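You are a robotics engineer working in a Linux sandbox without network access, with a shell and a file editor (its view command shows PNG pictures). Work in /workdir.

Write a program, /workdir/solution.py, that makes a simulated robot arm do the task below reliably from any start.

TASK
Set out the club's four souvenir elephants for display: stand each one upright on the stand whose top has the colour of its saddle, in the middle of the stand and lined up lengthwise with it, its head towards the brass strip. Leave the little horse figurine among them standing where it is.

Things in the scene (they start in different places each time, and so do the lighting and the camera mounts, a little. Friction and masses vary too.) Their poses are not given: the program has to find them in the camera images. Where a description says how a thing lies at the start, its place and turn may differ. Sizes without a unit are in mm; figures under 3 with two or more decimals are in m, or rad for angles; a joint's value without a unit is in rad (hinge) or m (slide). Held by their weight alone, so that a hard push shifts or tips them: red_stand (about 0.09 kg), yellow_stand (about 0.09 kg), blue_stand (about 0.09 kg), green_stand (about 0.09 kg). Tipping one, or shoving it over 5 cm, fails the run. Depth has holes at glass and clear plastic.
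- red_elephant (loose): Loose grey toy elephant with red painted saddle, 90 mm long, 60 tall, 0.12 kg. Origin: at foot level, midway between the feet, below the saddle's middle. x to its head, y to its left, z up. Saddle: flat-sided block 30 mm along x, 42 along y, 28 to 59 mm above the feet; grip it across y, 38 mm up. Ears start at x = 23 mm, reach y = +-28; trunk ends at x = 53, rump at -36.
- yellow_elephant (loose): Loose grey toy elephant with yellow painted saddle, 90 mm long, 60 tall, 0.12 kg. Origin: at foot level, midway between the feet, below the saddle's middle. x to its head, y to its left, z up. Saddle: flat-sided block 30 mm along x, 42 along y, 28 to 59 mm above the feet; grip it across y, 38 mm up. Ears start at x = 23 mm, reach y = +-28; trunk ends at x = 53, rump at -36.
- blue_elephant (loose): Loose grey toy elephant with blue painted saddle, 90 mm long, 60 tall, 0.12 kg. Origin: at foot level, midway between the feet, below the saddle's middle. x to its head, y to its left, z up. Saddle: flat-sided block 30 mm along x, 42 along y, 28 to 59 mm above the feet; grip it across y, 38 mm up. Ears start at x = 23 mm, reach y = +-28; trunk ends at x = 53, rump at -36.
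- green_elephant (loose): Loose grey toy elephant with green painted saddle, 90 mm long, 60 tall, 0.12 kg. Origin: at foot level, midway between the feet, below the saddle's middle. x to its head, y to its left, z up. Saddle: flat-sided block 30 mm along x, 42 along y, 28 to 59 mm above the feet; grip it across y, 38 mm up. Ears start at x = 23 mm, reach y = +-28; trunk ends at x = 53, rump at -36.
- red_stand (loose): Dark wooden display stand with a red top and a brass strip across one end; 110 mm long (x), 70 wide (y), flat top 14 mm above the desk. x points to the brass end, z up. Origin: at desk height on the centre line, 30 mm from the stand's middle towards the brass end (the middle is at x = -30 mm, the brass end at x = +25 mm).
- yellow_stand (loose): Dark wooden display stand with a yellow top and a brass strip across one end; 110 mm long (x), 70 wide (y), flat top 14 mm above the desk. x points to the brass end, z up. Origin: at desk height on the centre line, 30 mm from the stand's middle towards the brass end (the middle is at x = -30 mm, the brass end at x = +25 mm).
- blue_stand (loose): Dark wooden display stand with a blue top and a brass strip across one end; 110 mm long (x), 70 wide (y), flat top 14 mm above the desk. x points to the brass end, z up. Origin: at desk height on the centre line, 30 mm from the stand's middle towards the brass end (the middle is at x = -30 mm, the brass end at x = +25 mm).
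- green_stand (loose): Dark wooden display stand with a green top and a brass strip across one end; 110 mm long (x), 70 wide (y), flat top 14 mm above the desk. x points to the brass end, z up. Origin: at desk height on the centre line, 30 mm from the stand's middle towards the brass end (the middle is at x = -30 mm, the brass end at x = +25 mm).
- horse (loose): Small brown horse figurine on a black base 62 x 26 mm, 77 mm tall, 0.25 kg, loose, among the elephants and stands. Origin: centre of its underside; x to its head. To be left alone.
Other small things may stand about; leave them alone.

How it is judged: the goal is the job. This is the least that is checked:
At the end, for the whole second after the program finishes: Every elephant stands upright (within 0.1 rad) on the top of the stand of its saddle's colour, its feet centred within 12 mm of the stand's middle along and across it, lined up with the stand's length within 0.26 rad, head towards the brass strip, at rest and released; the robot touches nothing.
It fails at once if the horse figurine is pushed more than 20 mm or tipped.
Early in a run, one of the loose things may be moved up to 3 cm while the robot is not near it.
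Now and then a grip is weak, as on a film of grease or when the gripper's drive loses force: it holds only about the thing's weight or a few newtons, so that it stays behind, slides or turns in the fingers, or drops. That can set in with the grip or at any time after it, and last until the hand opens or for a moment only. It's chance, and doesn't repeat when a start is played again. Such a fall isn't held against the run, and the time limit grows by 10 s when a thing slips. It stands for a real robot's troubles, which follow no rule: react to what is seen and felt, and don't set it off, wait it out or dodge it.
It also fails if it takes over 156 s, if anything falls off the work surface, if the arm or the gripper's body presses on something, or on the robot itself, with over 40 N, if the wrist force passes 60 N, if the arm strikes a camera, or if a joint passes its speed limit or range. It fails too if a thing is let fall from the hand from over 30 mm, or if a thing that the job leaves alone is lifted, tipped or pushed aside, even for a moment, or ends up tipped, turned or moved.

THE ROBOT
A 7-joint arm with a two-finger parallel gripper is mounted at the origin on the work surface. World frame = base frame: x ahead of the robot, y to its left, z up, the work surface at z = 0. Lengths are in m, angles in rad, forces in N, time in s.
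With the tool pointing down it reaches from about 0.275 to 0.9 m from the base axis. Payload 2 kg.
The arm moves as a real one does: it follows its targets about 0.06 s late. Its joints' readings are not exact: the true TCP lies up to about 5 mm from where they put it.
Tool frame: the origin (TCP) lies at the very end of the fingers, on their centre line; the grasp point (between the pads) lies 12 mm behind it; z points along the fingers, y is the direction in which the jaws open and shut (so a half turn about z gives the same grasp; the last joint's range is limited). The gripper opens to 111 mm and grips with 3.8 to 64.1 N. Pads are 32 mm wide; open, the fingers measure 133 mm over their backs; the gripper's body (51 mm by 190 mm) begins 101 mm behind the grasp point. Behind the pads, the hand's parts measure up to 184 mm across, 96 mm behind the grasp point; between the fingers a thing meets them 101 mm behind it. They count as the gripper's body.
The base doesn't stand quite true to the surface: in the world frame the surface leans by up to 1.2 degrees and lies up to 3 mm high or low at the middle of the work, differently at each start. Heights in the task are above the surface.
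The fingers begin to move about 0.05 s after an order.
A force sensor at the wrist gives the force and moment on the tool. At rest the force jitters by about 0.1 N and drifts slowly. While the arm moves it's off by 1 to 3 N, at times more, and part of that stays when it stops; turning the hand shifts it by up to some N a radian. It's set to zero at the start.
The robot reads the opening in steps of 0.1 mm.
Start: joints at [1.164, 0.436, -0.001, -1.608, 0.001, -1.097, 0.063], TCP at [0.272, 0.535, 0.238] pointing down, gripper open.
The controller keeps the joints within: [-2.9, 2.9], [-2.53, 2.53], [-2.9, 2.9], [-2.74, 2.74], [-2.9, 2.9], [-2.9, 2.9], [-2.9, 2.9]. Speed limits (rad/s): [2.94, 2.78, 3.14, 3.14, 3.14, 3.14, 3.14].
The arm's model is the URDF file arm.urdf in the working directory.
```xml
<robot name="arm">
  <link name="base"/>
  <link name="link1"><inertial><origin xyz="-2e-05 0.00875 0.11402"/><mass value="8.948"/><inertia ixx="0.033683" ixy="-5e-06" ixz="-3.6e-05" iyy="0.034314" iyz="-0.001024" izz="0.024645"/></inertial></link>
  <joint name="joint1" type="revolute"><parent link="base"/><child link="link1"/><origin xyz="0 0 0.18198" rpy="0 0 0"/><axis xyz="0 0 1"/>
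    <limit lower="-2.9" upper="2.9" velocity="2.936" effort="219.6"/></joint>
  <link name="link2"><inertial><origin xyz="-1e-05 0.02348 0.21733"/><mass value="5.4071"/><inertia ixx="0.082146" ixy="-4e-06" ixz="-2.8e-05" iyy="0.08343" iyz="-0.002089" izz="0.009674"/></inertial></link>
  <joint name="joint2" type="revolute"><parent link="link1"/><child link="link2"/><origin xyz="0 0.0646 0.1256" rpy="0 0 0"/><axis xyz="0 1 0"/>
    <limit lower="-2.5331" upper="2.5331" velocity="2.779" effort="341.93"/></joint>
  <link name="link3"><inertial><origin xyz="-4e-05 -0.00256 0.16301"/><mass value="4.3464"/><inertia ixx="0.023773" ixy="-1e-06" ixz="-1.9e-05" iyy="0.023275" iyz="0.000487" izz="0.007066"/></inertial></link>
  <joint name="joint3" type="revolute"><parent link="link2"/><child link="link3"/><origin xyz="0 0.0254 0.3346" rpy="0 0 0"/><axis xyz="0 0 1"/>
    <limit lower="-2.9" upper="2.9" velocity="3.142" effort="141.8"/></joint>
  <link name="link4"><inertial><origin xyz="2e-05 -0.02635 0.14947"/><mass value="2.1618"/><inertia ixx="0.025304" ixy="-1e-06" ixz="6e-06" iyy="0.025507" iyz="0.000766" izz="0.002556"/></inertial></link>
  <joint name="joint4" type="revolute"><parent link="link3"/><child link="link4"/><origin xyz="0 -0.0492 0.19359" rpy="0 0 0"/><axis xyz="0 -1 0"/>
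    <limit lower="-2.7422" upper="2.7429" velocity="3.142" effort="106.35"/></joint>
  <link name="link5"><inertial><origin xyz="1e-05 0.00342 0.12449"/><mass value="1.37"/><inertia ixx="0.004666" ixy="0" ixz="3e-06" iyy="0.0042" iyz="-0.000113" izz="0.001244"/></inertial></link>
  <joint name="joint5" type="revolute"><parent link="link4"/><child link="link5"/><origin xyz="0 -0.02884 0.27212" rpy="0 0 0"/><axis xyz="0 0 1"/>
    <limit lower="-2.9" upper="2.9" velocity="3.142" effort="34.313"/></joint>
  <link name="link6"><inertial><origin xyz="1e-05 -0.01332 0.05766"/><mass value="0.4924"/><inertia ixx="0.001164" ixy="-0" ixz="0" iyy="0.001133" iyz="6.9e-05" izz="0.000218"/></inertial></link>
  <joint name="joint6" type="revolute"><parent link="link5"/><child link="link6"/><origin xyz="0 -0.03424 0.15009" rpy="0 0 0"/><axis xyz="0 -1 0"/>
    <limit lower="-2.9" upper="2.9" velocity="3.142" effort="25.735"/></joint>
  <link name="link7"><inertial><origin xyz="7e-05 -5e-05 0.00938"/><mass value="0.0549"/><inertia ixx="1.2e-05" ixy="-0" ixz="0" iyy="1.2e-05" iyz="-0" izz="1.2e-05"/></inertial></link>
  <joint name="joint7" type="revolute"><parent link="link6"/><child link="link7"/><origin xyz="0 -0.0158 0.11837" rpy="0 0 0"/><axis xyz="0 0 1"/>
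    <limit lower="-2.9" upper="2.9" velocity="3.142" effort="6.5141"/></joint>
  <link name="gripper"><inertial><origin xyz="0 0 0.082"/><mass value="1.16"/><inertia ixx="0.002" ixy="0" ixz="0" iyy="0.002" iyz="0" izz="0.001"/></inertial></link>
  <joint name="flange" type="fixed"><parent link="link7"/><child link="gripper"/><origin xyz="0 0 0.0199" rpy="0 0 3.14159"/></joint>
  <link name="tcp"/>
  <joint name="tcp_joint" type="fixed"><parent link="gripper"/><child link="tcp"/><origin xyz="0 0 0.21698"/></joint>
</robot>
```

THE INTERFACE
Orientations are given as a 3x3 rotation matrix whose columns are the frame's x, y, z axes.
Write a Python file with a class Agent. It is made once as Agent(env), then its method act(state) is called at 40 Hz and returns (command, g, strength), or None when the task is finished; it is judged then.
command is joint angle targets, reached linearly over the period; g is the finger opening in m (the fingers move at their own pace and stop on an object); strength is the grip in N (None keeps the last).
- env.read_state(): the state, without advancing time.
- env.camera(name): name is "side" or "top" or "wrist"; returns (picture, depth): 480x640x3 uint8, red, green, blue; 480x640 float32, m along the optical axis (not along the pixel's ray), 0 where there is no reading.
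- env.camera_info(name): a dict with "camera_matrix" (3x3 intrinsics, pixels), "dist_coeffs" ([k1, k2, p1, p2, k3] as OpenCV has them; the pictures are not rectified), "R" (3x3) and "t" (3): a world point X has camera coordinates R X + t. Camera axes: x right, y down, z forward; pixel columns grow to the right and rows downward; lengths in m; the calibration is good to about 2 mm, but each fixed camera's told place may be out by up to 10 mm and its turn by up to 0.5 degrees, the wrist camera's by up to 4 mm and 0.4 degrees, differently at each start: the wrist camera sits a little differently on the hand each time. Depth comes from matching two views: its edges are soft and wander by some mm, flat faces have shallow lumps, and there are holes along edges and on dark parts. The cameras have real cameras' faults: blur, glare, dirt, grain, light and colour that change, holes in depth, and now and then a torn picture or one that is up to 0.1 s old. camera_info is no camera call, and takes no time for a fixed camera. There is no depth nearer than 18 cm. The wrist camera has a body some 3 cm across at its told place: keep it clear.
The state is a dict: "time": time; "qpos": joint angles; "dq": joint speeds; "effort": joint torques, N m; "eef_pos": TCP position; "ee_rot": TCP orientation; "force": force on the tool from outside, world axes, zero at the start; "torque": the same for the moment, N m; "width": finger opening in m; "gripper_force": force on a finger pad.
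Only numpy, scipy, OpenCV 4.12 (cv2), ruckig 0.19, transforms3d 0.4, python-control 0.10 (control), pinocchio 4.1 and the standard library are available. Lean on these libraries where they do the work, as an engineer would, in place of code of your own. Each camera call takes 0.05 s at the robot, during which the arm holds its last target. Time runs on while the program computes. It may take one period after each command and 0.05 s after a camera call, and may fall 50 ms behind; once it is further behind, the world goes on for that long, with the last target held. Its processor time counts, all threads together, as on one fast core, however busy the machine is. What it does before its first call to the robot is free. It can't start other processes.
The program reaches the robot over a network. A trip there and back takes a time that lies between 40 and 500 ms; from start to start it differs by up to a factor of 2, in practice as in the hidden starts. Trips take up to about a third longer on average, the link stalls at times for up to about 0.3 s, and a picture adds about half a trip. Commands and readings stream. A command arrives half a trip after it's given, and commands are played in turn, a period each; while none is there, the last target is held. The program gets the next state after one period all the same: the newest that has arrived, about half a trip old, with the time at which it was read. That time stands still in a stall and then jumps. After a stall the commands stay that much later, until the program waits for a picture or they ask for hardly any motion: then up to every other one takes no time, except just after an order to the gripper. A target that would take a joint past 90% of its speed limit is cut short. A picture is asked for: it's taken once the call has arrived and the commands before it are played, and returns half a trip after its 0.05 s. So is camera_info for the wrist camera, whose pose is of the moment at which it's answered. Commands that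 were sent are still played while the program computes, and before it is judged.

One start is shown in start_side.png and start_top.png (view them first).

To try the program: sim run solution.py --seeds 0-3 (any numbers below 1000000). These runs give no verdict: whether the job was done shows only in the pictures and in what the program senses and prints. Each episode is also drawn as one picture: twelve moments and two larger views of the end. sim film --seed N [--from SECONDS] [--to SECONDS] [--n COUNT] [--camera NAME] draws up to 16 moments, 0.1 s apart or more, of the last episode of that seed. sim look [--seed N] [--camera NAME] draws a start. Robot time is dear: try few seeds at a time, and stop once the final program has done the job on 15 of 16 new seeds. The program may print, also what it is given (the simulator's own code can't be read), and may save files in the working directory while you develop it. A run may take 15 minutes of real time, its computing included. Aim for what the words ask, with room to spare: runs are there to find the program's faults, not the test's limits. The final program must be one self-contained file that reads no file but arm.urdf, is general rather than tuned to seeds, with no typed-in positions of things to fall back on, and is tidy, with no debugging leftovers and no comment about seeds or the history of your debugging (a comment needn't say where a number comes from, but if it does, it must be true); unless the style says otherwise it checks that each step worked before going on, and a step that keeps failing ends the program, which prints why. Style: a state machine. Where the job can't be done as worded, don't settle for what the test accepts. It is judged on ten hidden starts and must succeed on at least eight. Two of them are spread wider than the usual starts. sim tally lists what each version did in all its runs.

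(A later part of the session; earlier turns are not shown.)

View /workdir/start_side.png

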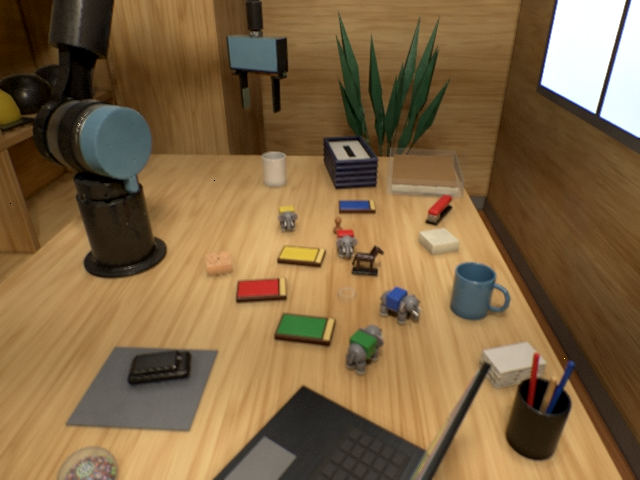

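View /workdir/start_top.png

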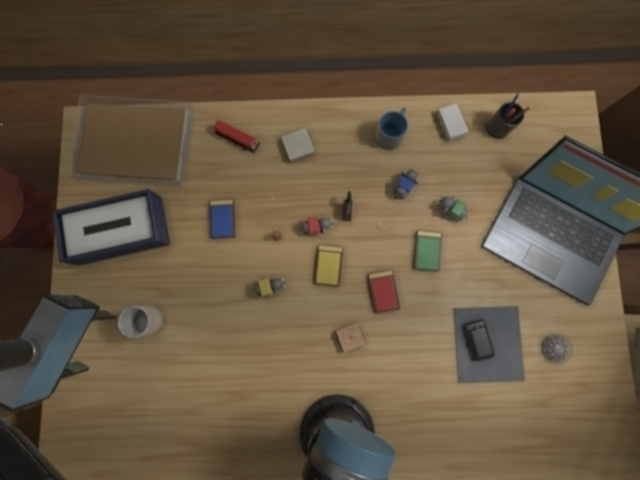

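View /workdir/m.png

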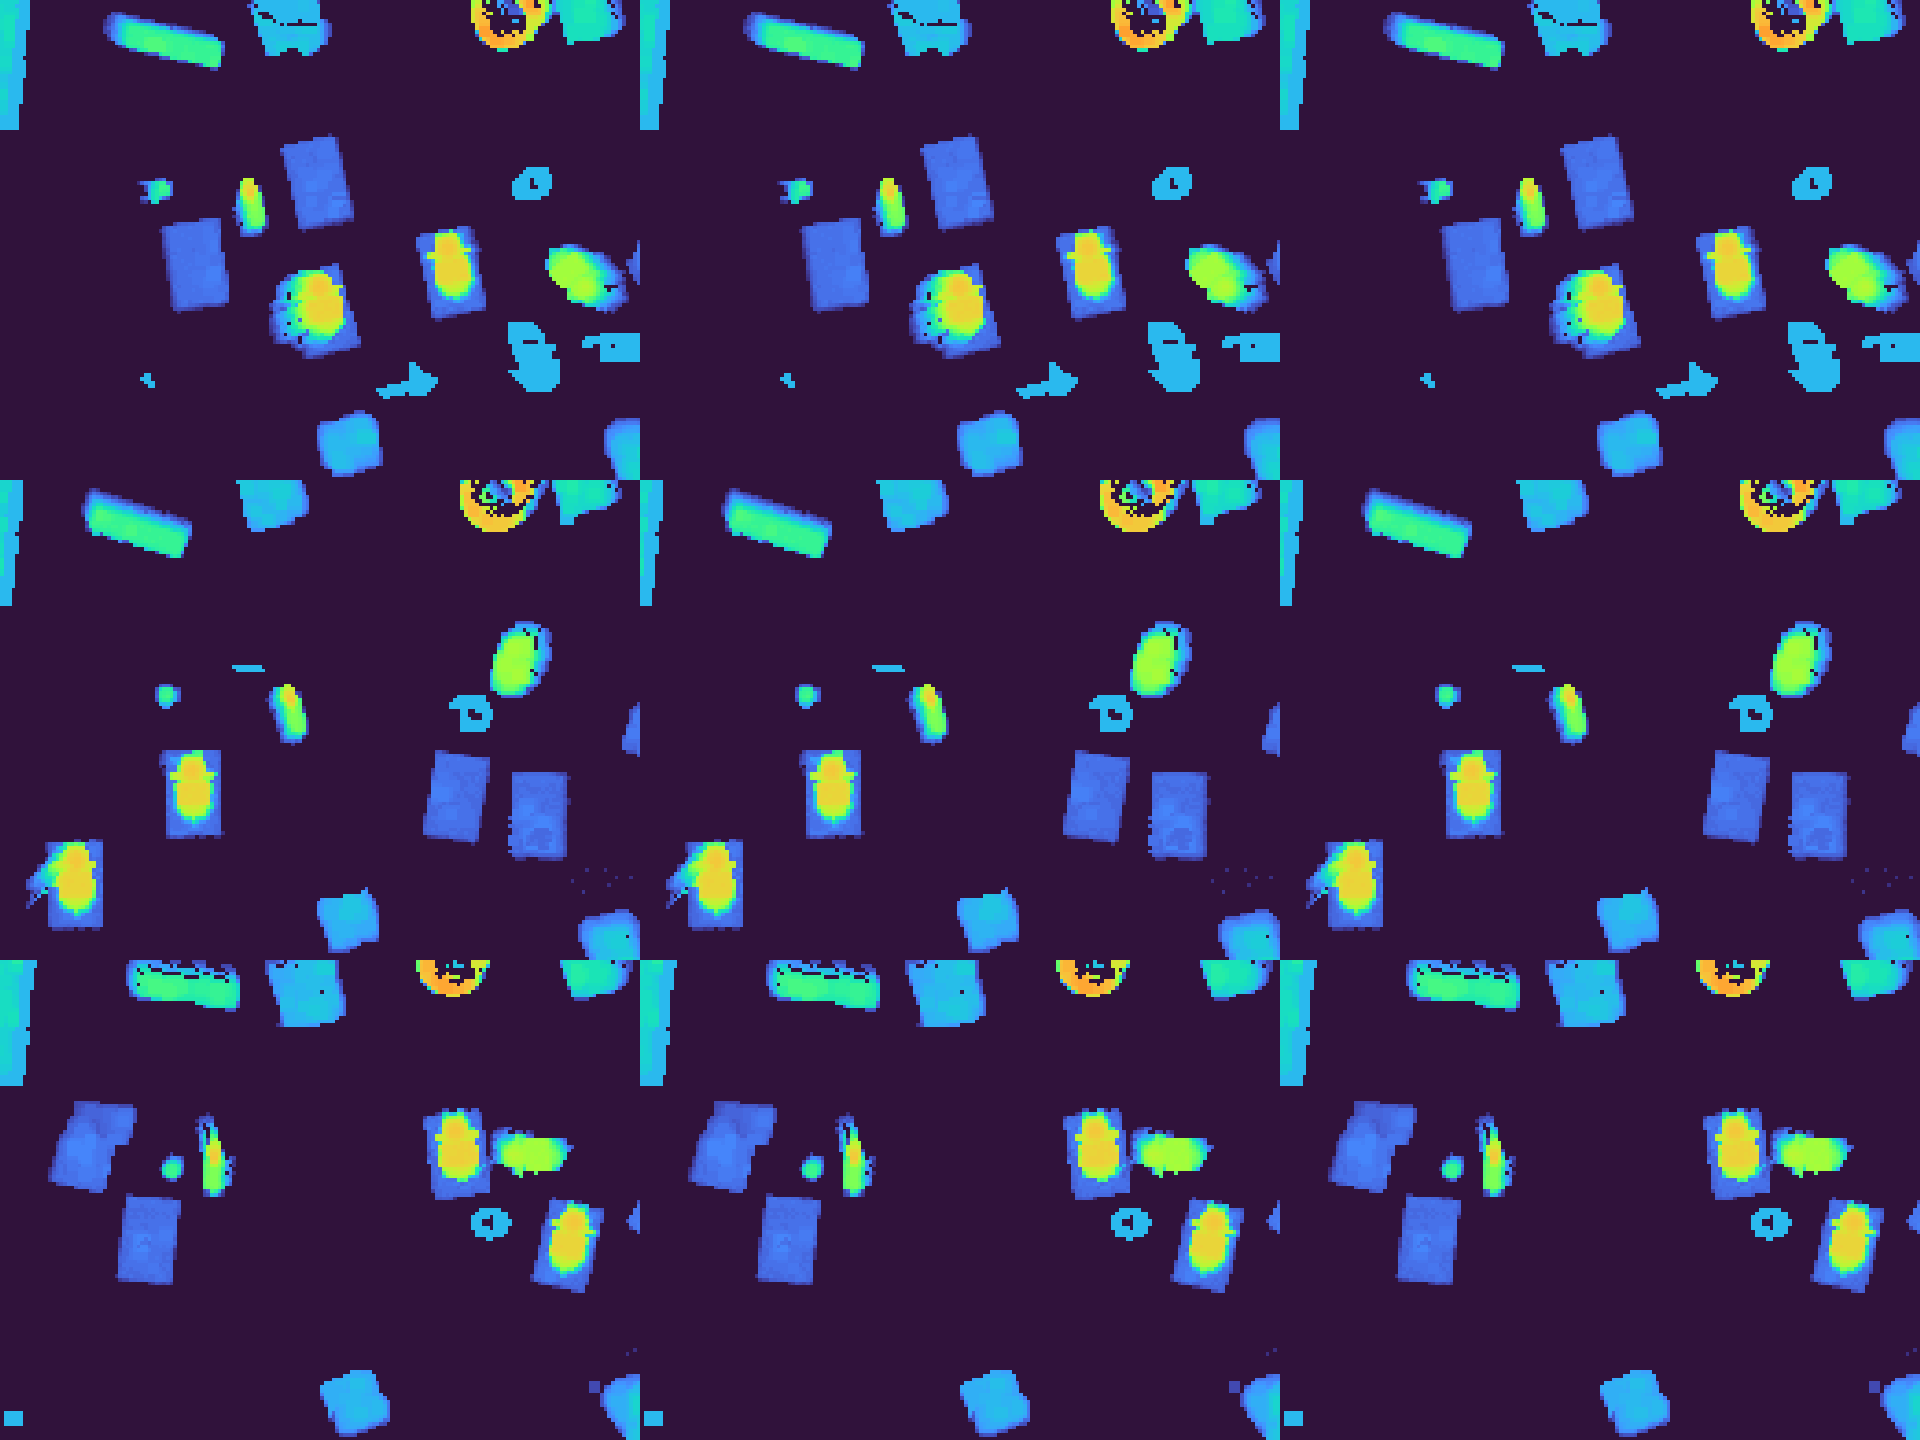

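```bash
cd /workdir && cat tail_slip.py; mv logs/* oldlogs/; cat solution.py devtail.py tail_slip.py > dev2.py; sim run dev2.py --seeds 12,14 > a.txt 2>&1; cut -c1-170 a.txt
```

```text

_Dev=Agent
class Agent(_Dev):
    """injects slips: the fingers part by a hair for a moment"""
    rng=np.random.default_rng(); plan=None; n=0; prev=None; tick=0
    def act(s,st):
        r=super().act(st)
        if r is None: return r
        if s.now!=s.prev:
            s.tick=0; s.prev=s.now; s.plan=None
            if s.n<3 and s.now in('carry','set_down') and s.rng.random()<(.3 if s.now=='carry' else .45) and s.grip.by_saddle:
                s.plan=(s.rng.integers(5,80 if s.now=='carry' else 45),s.rng.choice([2,3,4,5,7,10])); s.n+=1
        s.tick+=1
        if s.plan and s.plan[0]<=s.tick<sum(s.plan):
            if s.tick==s.plan[0]: print('INJECT',round(st['time'],1),s.now,s.plan,st['eef_pos'])
            return r[0],0.0428,r[2]
        return r
seed 12: ran (112.25 s, 1.88 s of it while the program computed)
  peaks (forces smoothed over 0.04 s; joint_speed as a share of its limit): {'wrist_N': 18.85, 'joint_speed': 0.4}
  printed:
          0.0 survey 0.9s [-0.26, 0.62, 0.64, 0.63, -0.09, 0.63] {'red': ([0.564, 0.125], -0.8, [0.634, -0.185], -0.19), 'yellow': ([0.426, 0.294], 0.58, [0.532, 0.001], 
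          0.9 choose 0.0s  
          0.9 find_stand 3.7s  
          4.6 find_elephant 2.2s [0.82, 0.83] clear 0.0068 cost 0.0 open 0.066 e [ 0.5227 -0.1671  0.0003] [-0.  0.  1.]
          6.8 approach 1.5s [0.84] 
          8.3 take 2.6s  held [-0.      0.      0.0301] pitch 0.000 w 0.0420
         10.9 check_hold 0.8s [0.85] held [ 0.0008 -0.0001  0.0305] pitch -0.000 w 0.0420
    INJECT 12.8 carry (np.int64(41), np.int64(2)) [ 0.5488 -0.0859  0.081 ]
         11.8 carry 1.5s  zmax 0.084 q [ 0.02  0.58 -0.   -1.81 -0.01 -0.72  0.73]
      14.2 s  green elephant slips (12 mm, 0.01 rad, grip 16 N)
         13.3 check_hold 0.9s [0.88] held [ 0.0003 -0.0006  0.0422] pitch 0.009 w 0.0419
         14.2 carry 1.5s  zmax 0.099 q [ 0.16  0.71 -0.   -1.54 -0.01 -0.87  0.13]
         15.7 align 0.4s [0.89] held [ 0.0002 -0.0005  0.0422] pitch 0.009 w 0.0419
    INJECT 16.8 set_down (np.int64(27), np.int64(5)) [0.6819 0.0673 0.0901]
         16.1 set_down 1.3s  err [-0.0005 -0.0003  0.0186] F [-1.2  0.1  3.5] desk [4.1, 4.0, 4.0, 4.0, 4.0, 3.2, 1.7]
      17.4 s  green elephant has slipped out of the fingers
         17.4 dropped 0.7s  
         18.1 find_elephant 1.4s [0.84, 0.84] clear 0.0068 cost 0.0 open 0.066 e [0.6722 0.0704 0.0144] [-0.  0.  1.]
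         19.5 approach 1.8s [0.83] 
         21.4 take 2.4s  held [0.0002 0.     0.0299] pitch -0.000 w 0.0420
         23.8 check_hold 0.9s [0.89] held [ 0.0004 -0.0001  0.0302] pitch -0.004 w 0.0420
         24.7 carry 0.5s  zmax 0.080 q [ 0.16  0.73 -0.   -1.52 -0.   -0.87  0.13]
         25.2 align 0.6s [0.87] held [0.0001 0.0001 0.0303] pitch 0.004 w 0.0420
         25.8 set_down 3.7s  err [ 0.0002 -0.0001 -0.0006] F [-4.1  1.6 18.6] desk [3.2, 1.7, 2.0, 1.7, 1.7, 1.7, 1.9]
         29.5 let_go 1.1s  
      32.1 s  green elephant placed: -1.7 mm along, +3.1 mm across, turned -0.06 rad
         30.6 find_elephant 1.5s [0.85, 0.84] 
         32.1 choose 0.0s  
         32.1 find_stand 2.2s  
         34.3 find_elephant 2.6s [0.83, 0.82] clear 0.0068 cost 0.0 open 0.066 e [0.5694 0.1206 0.0002] [-0.  0.  1.]
         36.9 approach 1.9s [0.85] 
         38.7 take 2.6s  held [0.0001 0.     0.0301] pitch -0.000 w 0.0419
         41.3 check_hold 0.9s [0.85] held [ 0.0008 -0.0002  0.0305] pitch -0.004 w 0.0419
         42.2 carry 3.0s  zmax 0.082 q [-0.23  0.7   0.   -1.58  0.   -0.84 -0.07]
         45.2 align 0.5s [0.66, 0.66] held [ 0.0006 -0.0002  0.0305] pitch -0.001 w 0.0419
         45.7 set_down 3.9s  err [ 0.     -0.0001 -0.0007] F [-3.6  3.6 17.8] desk [1.4, 4.0, 1.6, 1.8, 1.8, 1.8, 3.9]
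         49.6 let_go 1.2s  
      52.2 s  red elephant placed: +0.5 mm along, +0.2 mm across, turned -0.00 rad
         50.8 find_elephant 1.4s [0.85, 0.85] 
         52.2 choose 0.0s  
         52.2 find_stand 2.0s  
         54.2 find_elephant 2.3s [0.84, 0.83] clear 0.0068 cost 0.0 open 0.066 e [0.4278 0.291  0.0003] [0. 0. 1.]
         56.5 approach 1.7s [0.85] 
         58.2 take 2.6s  held [0.0001 0.     0.0301] pitch 0.000 w 0.0420
         60.8 check_hold 0.9s [0.86] held [-0.0003 -0.0004  0.0306] pitch 0.003 w 0.0420
    INJECT 62.9 carry (np.int64(47), np.int64(4)) [0.3686 0.2161 0.069 ]
         61.7 carry 1.8s  zmax 0.069 q [ 0.51  0.35 -0.01 -2.35 -0.01 -0.43  0.13]
         63.5 check_hold 1.0s  
      64.5 s  yellow elephant has slipped out of the fingers
         64.5 dropped 0.7s  
         65.2 find_elephant 1.4s [0.86, 0.84] clear 0.0068 cost 0.0 open 0.066 e [0.3197 0.1637 0.0004] [0. 0. 1.]
         66.5 approach 1.9s [0.86] 
         68.5 take 2.8s  held [-0.0003  0.      0.0305] pitch 0.001 w 0.0420
         71.3 check_hold 1.0s [0.86] held [-0.0005 -0.      0.0309] pitch 0.002 w 0.0420
         72.3 carry 3.1s  zmax 0.083 q [ 0.08  0.56 -0.   -1.89 -0.   -0.68 -0.09]
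         75.4 align 0.6s [0.89] held [-0.0007  0.      0.0309] pitch 0.005 w 0.0420
         76.0 set_down 3.9s  err [ 0.0005 -0.     -0.0011] F [-3.3  2.4 16.7] desk [-1.8, 0.4, 0.8, 0.1, 0.1, 0.1, 0.8]
         79.9 let_go 1.1s  
      82.4 s  yellow elephant placed: +0.7 mm along, -0.0 mm across, turned -0.00 rad
         81.0 find_elephant 1.4s [0.85, 0.85] 
         82.4 choose 0.0s  
         82.4 find_stand 2.4s  
         84.8 find_elephant 3.5s [0.86, 0.86] clear 0.0068 cost 0.0 open 0.066 e [0.5827 0.368  0.0004] [0. 0. 1.]
         88.2 approach 1.7s [0.85] 
         89.9 take 2.6s  held [-0.0002  0.      0.03  ] pitch 0.000 w 0.0419
         92.5 check_hold 0.8s [0.86] held [-0.0002 -0.0003  0.0303] pitch 0.003 w 0.0419
         93.3 carry 5.8s  zmax 0.090 q [-0.43  0.41  0.   -2.2   0.   -0.52 -0.61]
         99.1 align 0.8s [0.88] held [-0.0003 -0.0004  0.0302] pitch 0.002 w 0.0419
         99.9 set_down 4.0s  err [ 0.     -0.     -0.0017] F [-1.6  4.9 17.7] desk [-1.5, 1.0, -2.7, -2.9, -2.9, -2.8, 0.7]
        103.9 let_go 1.2s  
     106.4 s  blue elephant placed: +0.4 mm along, -0.2 mm across, turned -0.01 rad
        105.0 find_elephant 1.4s [0.83, 0.83] 
        106.4 choose 0.0s  
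        106.4 inspect 4.2s [0.63, 0.64, 0.57, 0.68] 
     110.6 s  all four elephants stand on their stands
    log /workdir/logs/1799221443_26109.pkl
seed 14: ran (114.47 s, 1.78 s of it while the program computed)
  peaks (forces smoothed over 0.04 s; joint_speed as a share of its limit): {'wrist_N': 18.96, 'joint_speed': 0.54}
  printed:
          0.0 survey 0.9s [-0.25, 0.69, 0.61, 0.67, 0.61] {'red': ([0.413, 0.221], -0.43, [0.567, -0.004], -0.13), 'yellow': ([0.431, 0.336], -2.78, [0.612, 0.294], -0.02
          0.9 choose 0.0s  
          0.9 find_stand 2.7s  
          3.6 find_elephant 3.8s [0.85, 0.84] clear 0.0068 cost 0.0 open 0.066 e [0.4301 0.3268 0.0003] [-0.  0.  1.]
          7.4 approach 1.6s [0.85] 
          9.0 take 2.6s  held [-0.      0.      0.0302] pitch -0.000 w 0.0420
         11.6 check_hold 0.7s [0.88] held [-0.     -0.0004  0.0302] pitch 0.009 w 0.0420
         12.3 carry 3.6s  zmax 0.079 q [ 0.5   0.72 -0.   -1.56 -0.01 -0.85  0.55]
         15.9 align 0.7s [0.89] held [-0.0002 -0.0004  0.0303] pitch 0.010 w 0.0420
         16.6 set_down 3.6s  err [0.0005 0.0001 0.0001] F [-3.   0.3 16.7] desk [-6.5, -2.2, -2.5, -2.4, -2.4, -2.3, -2.4]
         20.2 let_go 1.2s  
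      22.9 s  yellow elephant placed: +0.6 mm along, +0.7 mm across, turned -0.00 rad
         21.4 find_elephant 1.5s [0.82, 0.83] 
         22.9 choose 0.0s  
         22.9 find_stand 2.2s  
         25.1 find_elephant 2.3s [0.82, 0.84] clear 0.0068 cost 0.0 open 0.066 e [0.4168 0.215  0.0003] [-0.  0.  1.]
         27.4 approach 1.8s [0.84] 
         29.2 take 2.6s  held [0.     0.     0.0303] pitch 0.000 w 0.0419
         31.8 check_hold 0.9s [0.89] held [-0.0004 -0.0007  0.0306] pitch 0.006 w 0.0419
    INJECT 33.7 carry (np.int64(36), np.int64(5)) [0.4241 0.1442 0.0694]
         32.7 carry 1.4s  zmax 0.071 q [ 0.29  0.44 -0.   -2.15 -0.01 -0.53  0.56]
         34.1 check_hold 0.9s  
      35.0 s  red elephant has slipped out of the fingers
         35.0 dropped 0.7s  
         35.7 find_elephant 2.9s [0.79, 0.79, 0.86, 0.86] clear 0.0068 cost 0.0 open 0.066 e [0.408  0.0991 0.0002] [-0.  0.  1.]
         38.7 approach 1.9s [0.85] 
         40.6 take 2.6s  held [-0.0001  0.      0.0304] pitch 0.001 w 0.0420
         43.2 check_hold 0.9s [0.9] held [-0.0001 -0.0004  0.0306] pitch 0.005 w 0.0420
         44.2 carry 1.9s  zmax 0.082 q [ 0.05  0.57 -0.   -1.86 -0.   -0.69  0.16]
         46.1 align 0.7s [0.91] held [ 0.0001 -0.0003  0.0306] pitch 0.001 w 0.0420
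         46.8 set_down 3.7s  err [ 0.0003  0.     -0.0006] F [-2.9  1.1 17.1] desk [-0.2, 0.1, 0.4, 0.3, 0.3, 0.2, -0.4]
         50.5 let_go 1.1s  
      53.0 s  red elephant placed: +0.5 mm along, +0.4 mm across, turned -0.01 rad
         51.7 find_elephant 1.4s [0.83, 0.84] 
         53.0 choose 0.0s  
         53.0 find_stand 2.4s  
         55.4 find_elephant 2.1s [0.82, 0.83] clear 0.0068 cost 0.0 open 0.066 e [ 0.5476 -0.1412  0.0004] [0. 0. 1.]
         57.5 approach 1.7s [0.86] 
         59.2 take 2.6s  held [-0.0001  0.      0.0301] pitch 0.000 w 0.0419
         61.9 check_hold 1.0s [0.91] held [-0.0006 -0.0007  0.0304] pitch 0.004 w 0.0419
         62.9 carry 1.7s  zmax 0.079 q [-0.28  0.37  0.   -2.26  0.01 -0.49 -0.47]
         64.6 align 0.4s [0.89] held [-0.001  -0.0007  0.0303] pitch 0.011 w 0.0419
         65.0 set_down 3.7s  err [ 0.0004  0.0001 -0.0011] F [-1.5  4.6 18.2] desk [-3.1, -0.5, -1.6, -1.9, -1.9, -2.0, -0.9]
         68.7 let_go 1.1s  
      71.2 s  blue elephant placed: +0.9 mm along, -0.9 mm across, turned +0.00 rad
         69.8 find_elephant 1.4s [0.83, 0.83] 
         71.2 choose 0.0s  
         71.2 find_stand 1.9s  
         73.1 find_elephant 2.5s [0.82, 0.83] clear 0.0068 cost 0.0 open 0.066 e [ 0.5945 -0.25    0.0003] [0. 0. 1.]
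         75.5 approach 1.8s [0.84] 
         77.3 take 2.6s  held [-0.    0.    0.03] pitch -0.000 w 0.0420
         79.9 check_hold 0.9s [0.9] held [-0.0005 -0.0008  0.0301] pitch 0.008 w 0.0420
    INJECT 81.7 carry (np.int64(35), np.int64(4)) [ 0.5465 -0.2575  0.0765]
         80.8 carry 1.3s  zmax 0.081 q [-0.45  0.55  0.   -1.88  0.01 -0.69 -1.05]
         82.2 check_hold 0.8s  
      82.9 s  green elephant has slipped out of the fingers
         82.9 dropped 0.7s  
      85.2 s  green elephant leans by 0.34 rad
         83.7 find_elephant 1.5s [0.41, 0.43, 0.4, 0.85] clear 0.0068 cost 0.0 open 0.066 e [ 0.5056 -0.2747  0.0098] [-0.3308  0.0009  0.9437]
         85.2 approach 2.6s [0.85] 
         87.7 take 2.7s  held [0.0011 0.     0.0304] pitch -0.026 w 0.0419
         90.4 check_hold 0.9s [0.89] held [-0.0002 -0.0006  0.0306] pitch -0.006 w 0.0419
         91.3 carry 1.1s  zmax 0.088 q [-0.5   0.51  0.   -1.99  0.   -0.63 -0.62]
         92.3 align 0.9s [0.88] held [-0.0002 -0.0006  0.0305] pitch -0.010 w 0.0419
    INJECT 93.3 set_down (np.int64(5), np.int64(7)) [ 0.4312 -0.2811  0.0753]
         93.2 set_down 0.7s  err [ 0.0006 -0.0003  0.0326] F [-0.  -0.2  0.2] desk [-0.5, -0.1, 0.3, -1.4, -1.4, -1.2, 0.5]
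      93.9 s  green elephant has slipped out of the fingers
         93.9 dropped 0.7s  
         94.6 find_elephant 1.4s [0.85, 0.85] clear 0.0068 cost 0.0 open 0.066 e [ 0.4155 -0.2836  0.0143] [0. 0. 1.]
         96.0 approach 1.8s [0.86] 
         97.8 take 2.5s  held [0.0001 0.     0.0302] pitch 0.000 w 0.0419
        100.3 check_hold 0.9s [0.89] held [-0.0005 -0.0004  0.0305] pitch 0.005 w 0.0419
        101.2 carry 0.5s  zmax 0.081 q [-0.51  0.5   0.   -2.    0.01 -0.62 -0.64]
        101.7 align 0.5s [0.9] held [-0.0004 -0.0004  0.0305] pitch 0.002 w 0.0419
        102.2 set_down 3.8s  err [ 0.0001 -0.0002 -0.0017] F [-1.9  3.9 17.9] desk [-1.2, 0.5, 0.9, 0.6, 0.6, 0.6, 0.6]
        106.0 let_go 1.1s  
     108.5 s  green elephant placed: +0.5 mm along, -0.6 mm across, turned -0.00 rad
        107.2 find_elephant 1.3s [0.83, 0.83] 
        108.5 choose 0.0s  
        108.5 inspect 4.3s [0.69, 0.7, 0.64, 0.53] 
     112.8 s  all four elephants stand on their stands
    log /workdir/logs/1799221461_26108.pkl
seed 12 drawn, picture: /workdir/pics/film_21_12.png
seed 14 drawn, picture: /workdir/pics/film_21_14.png
2 run
```

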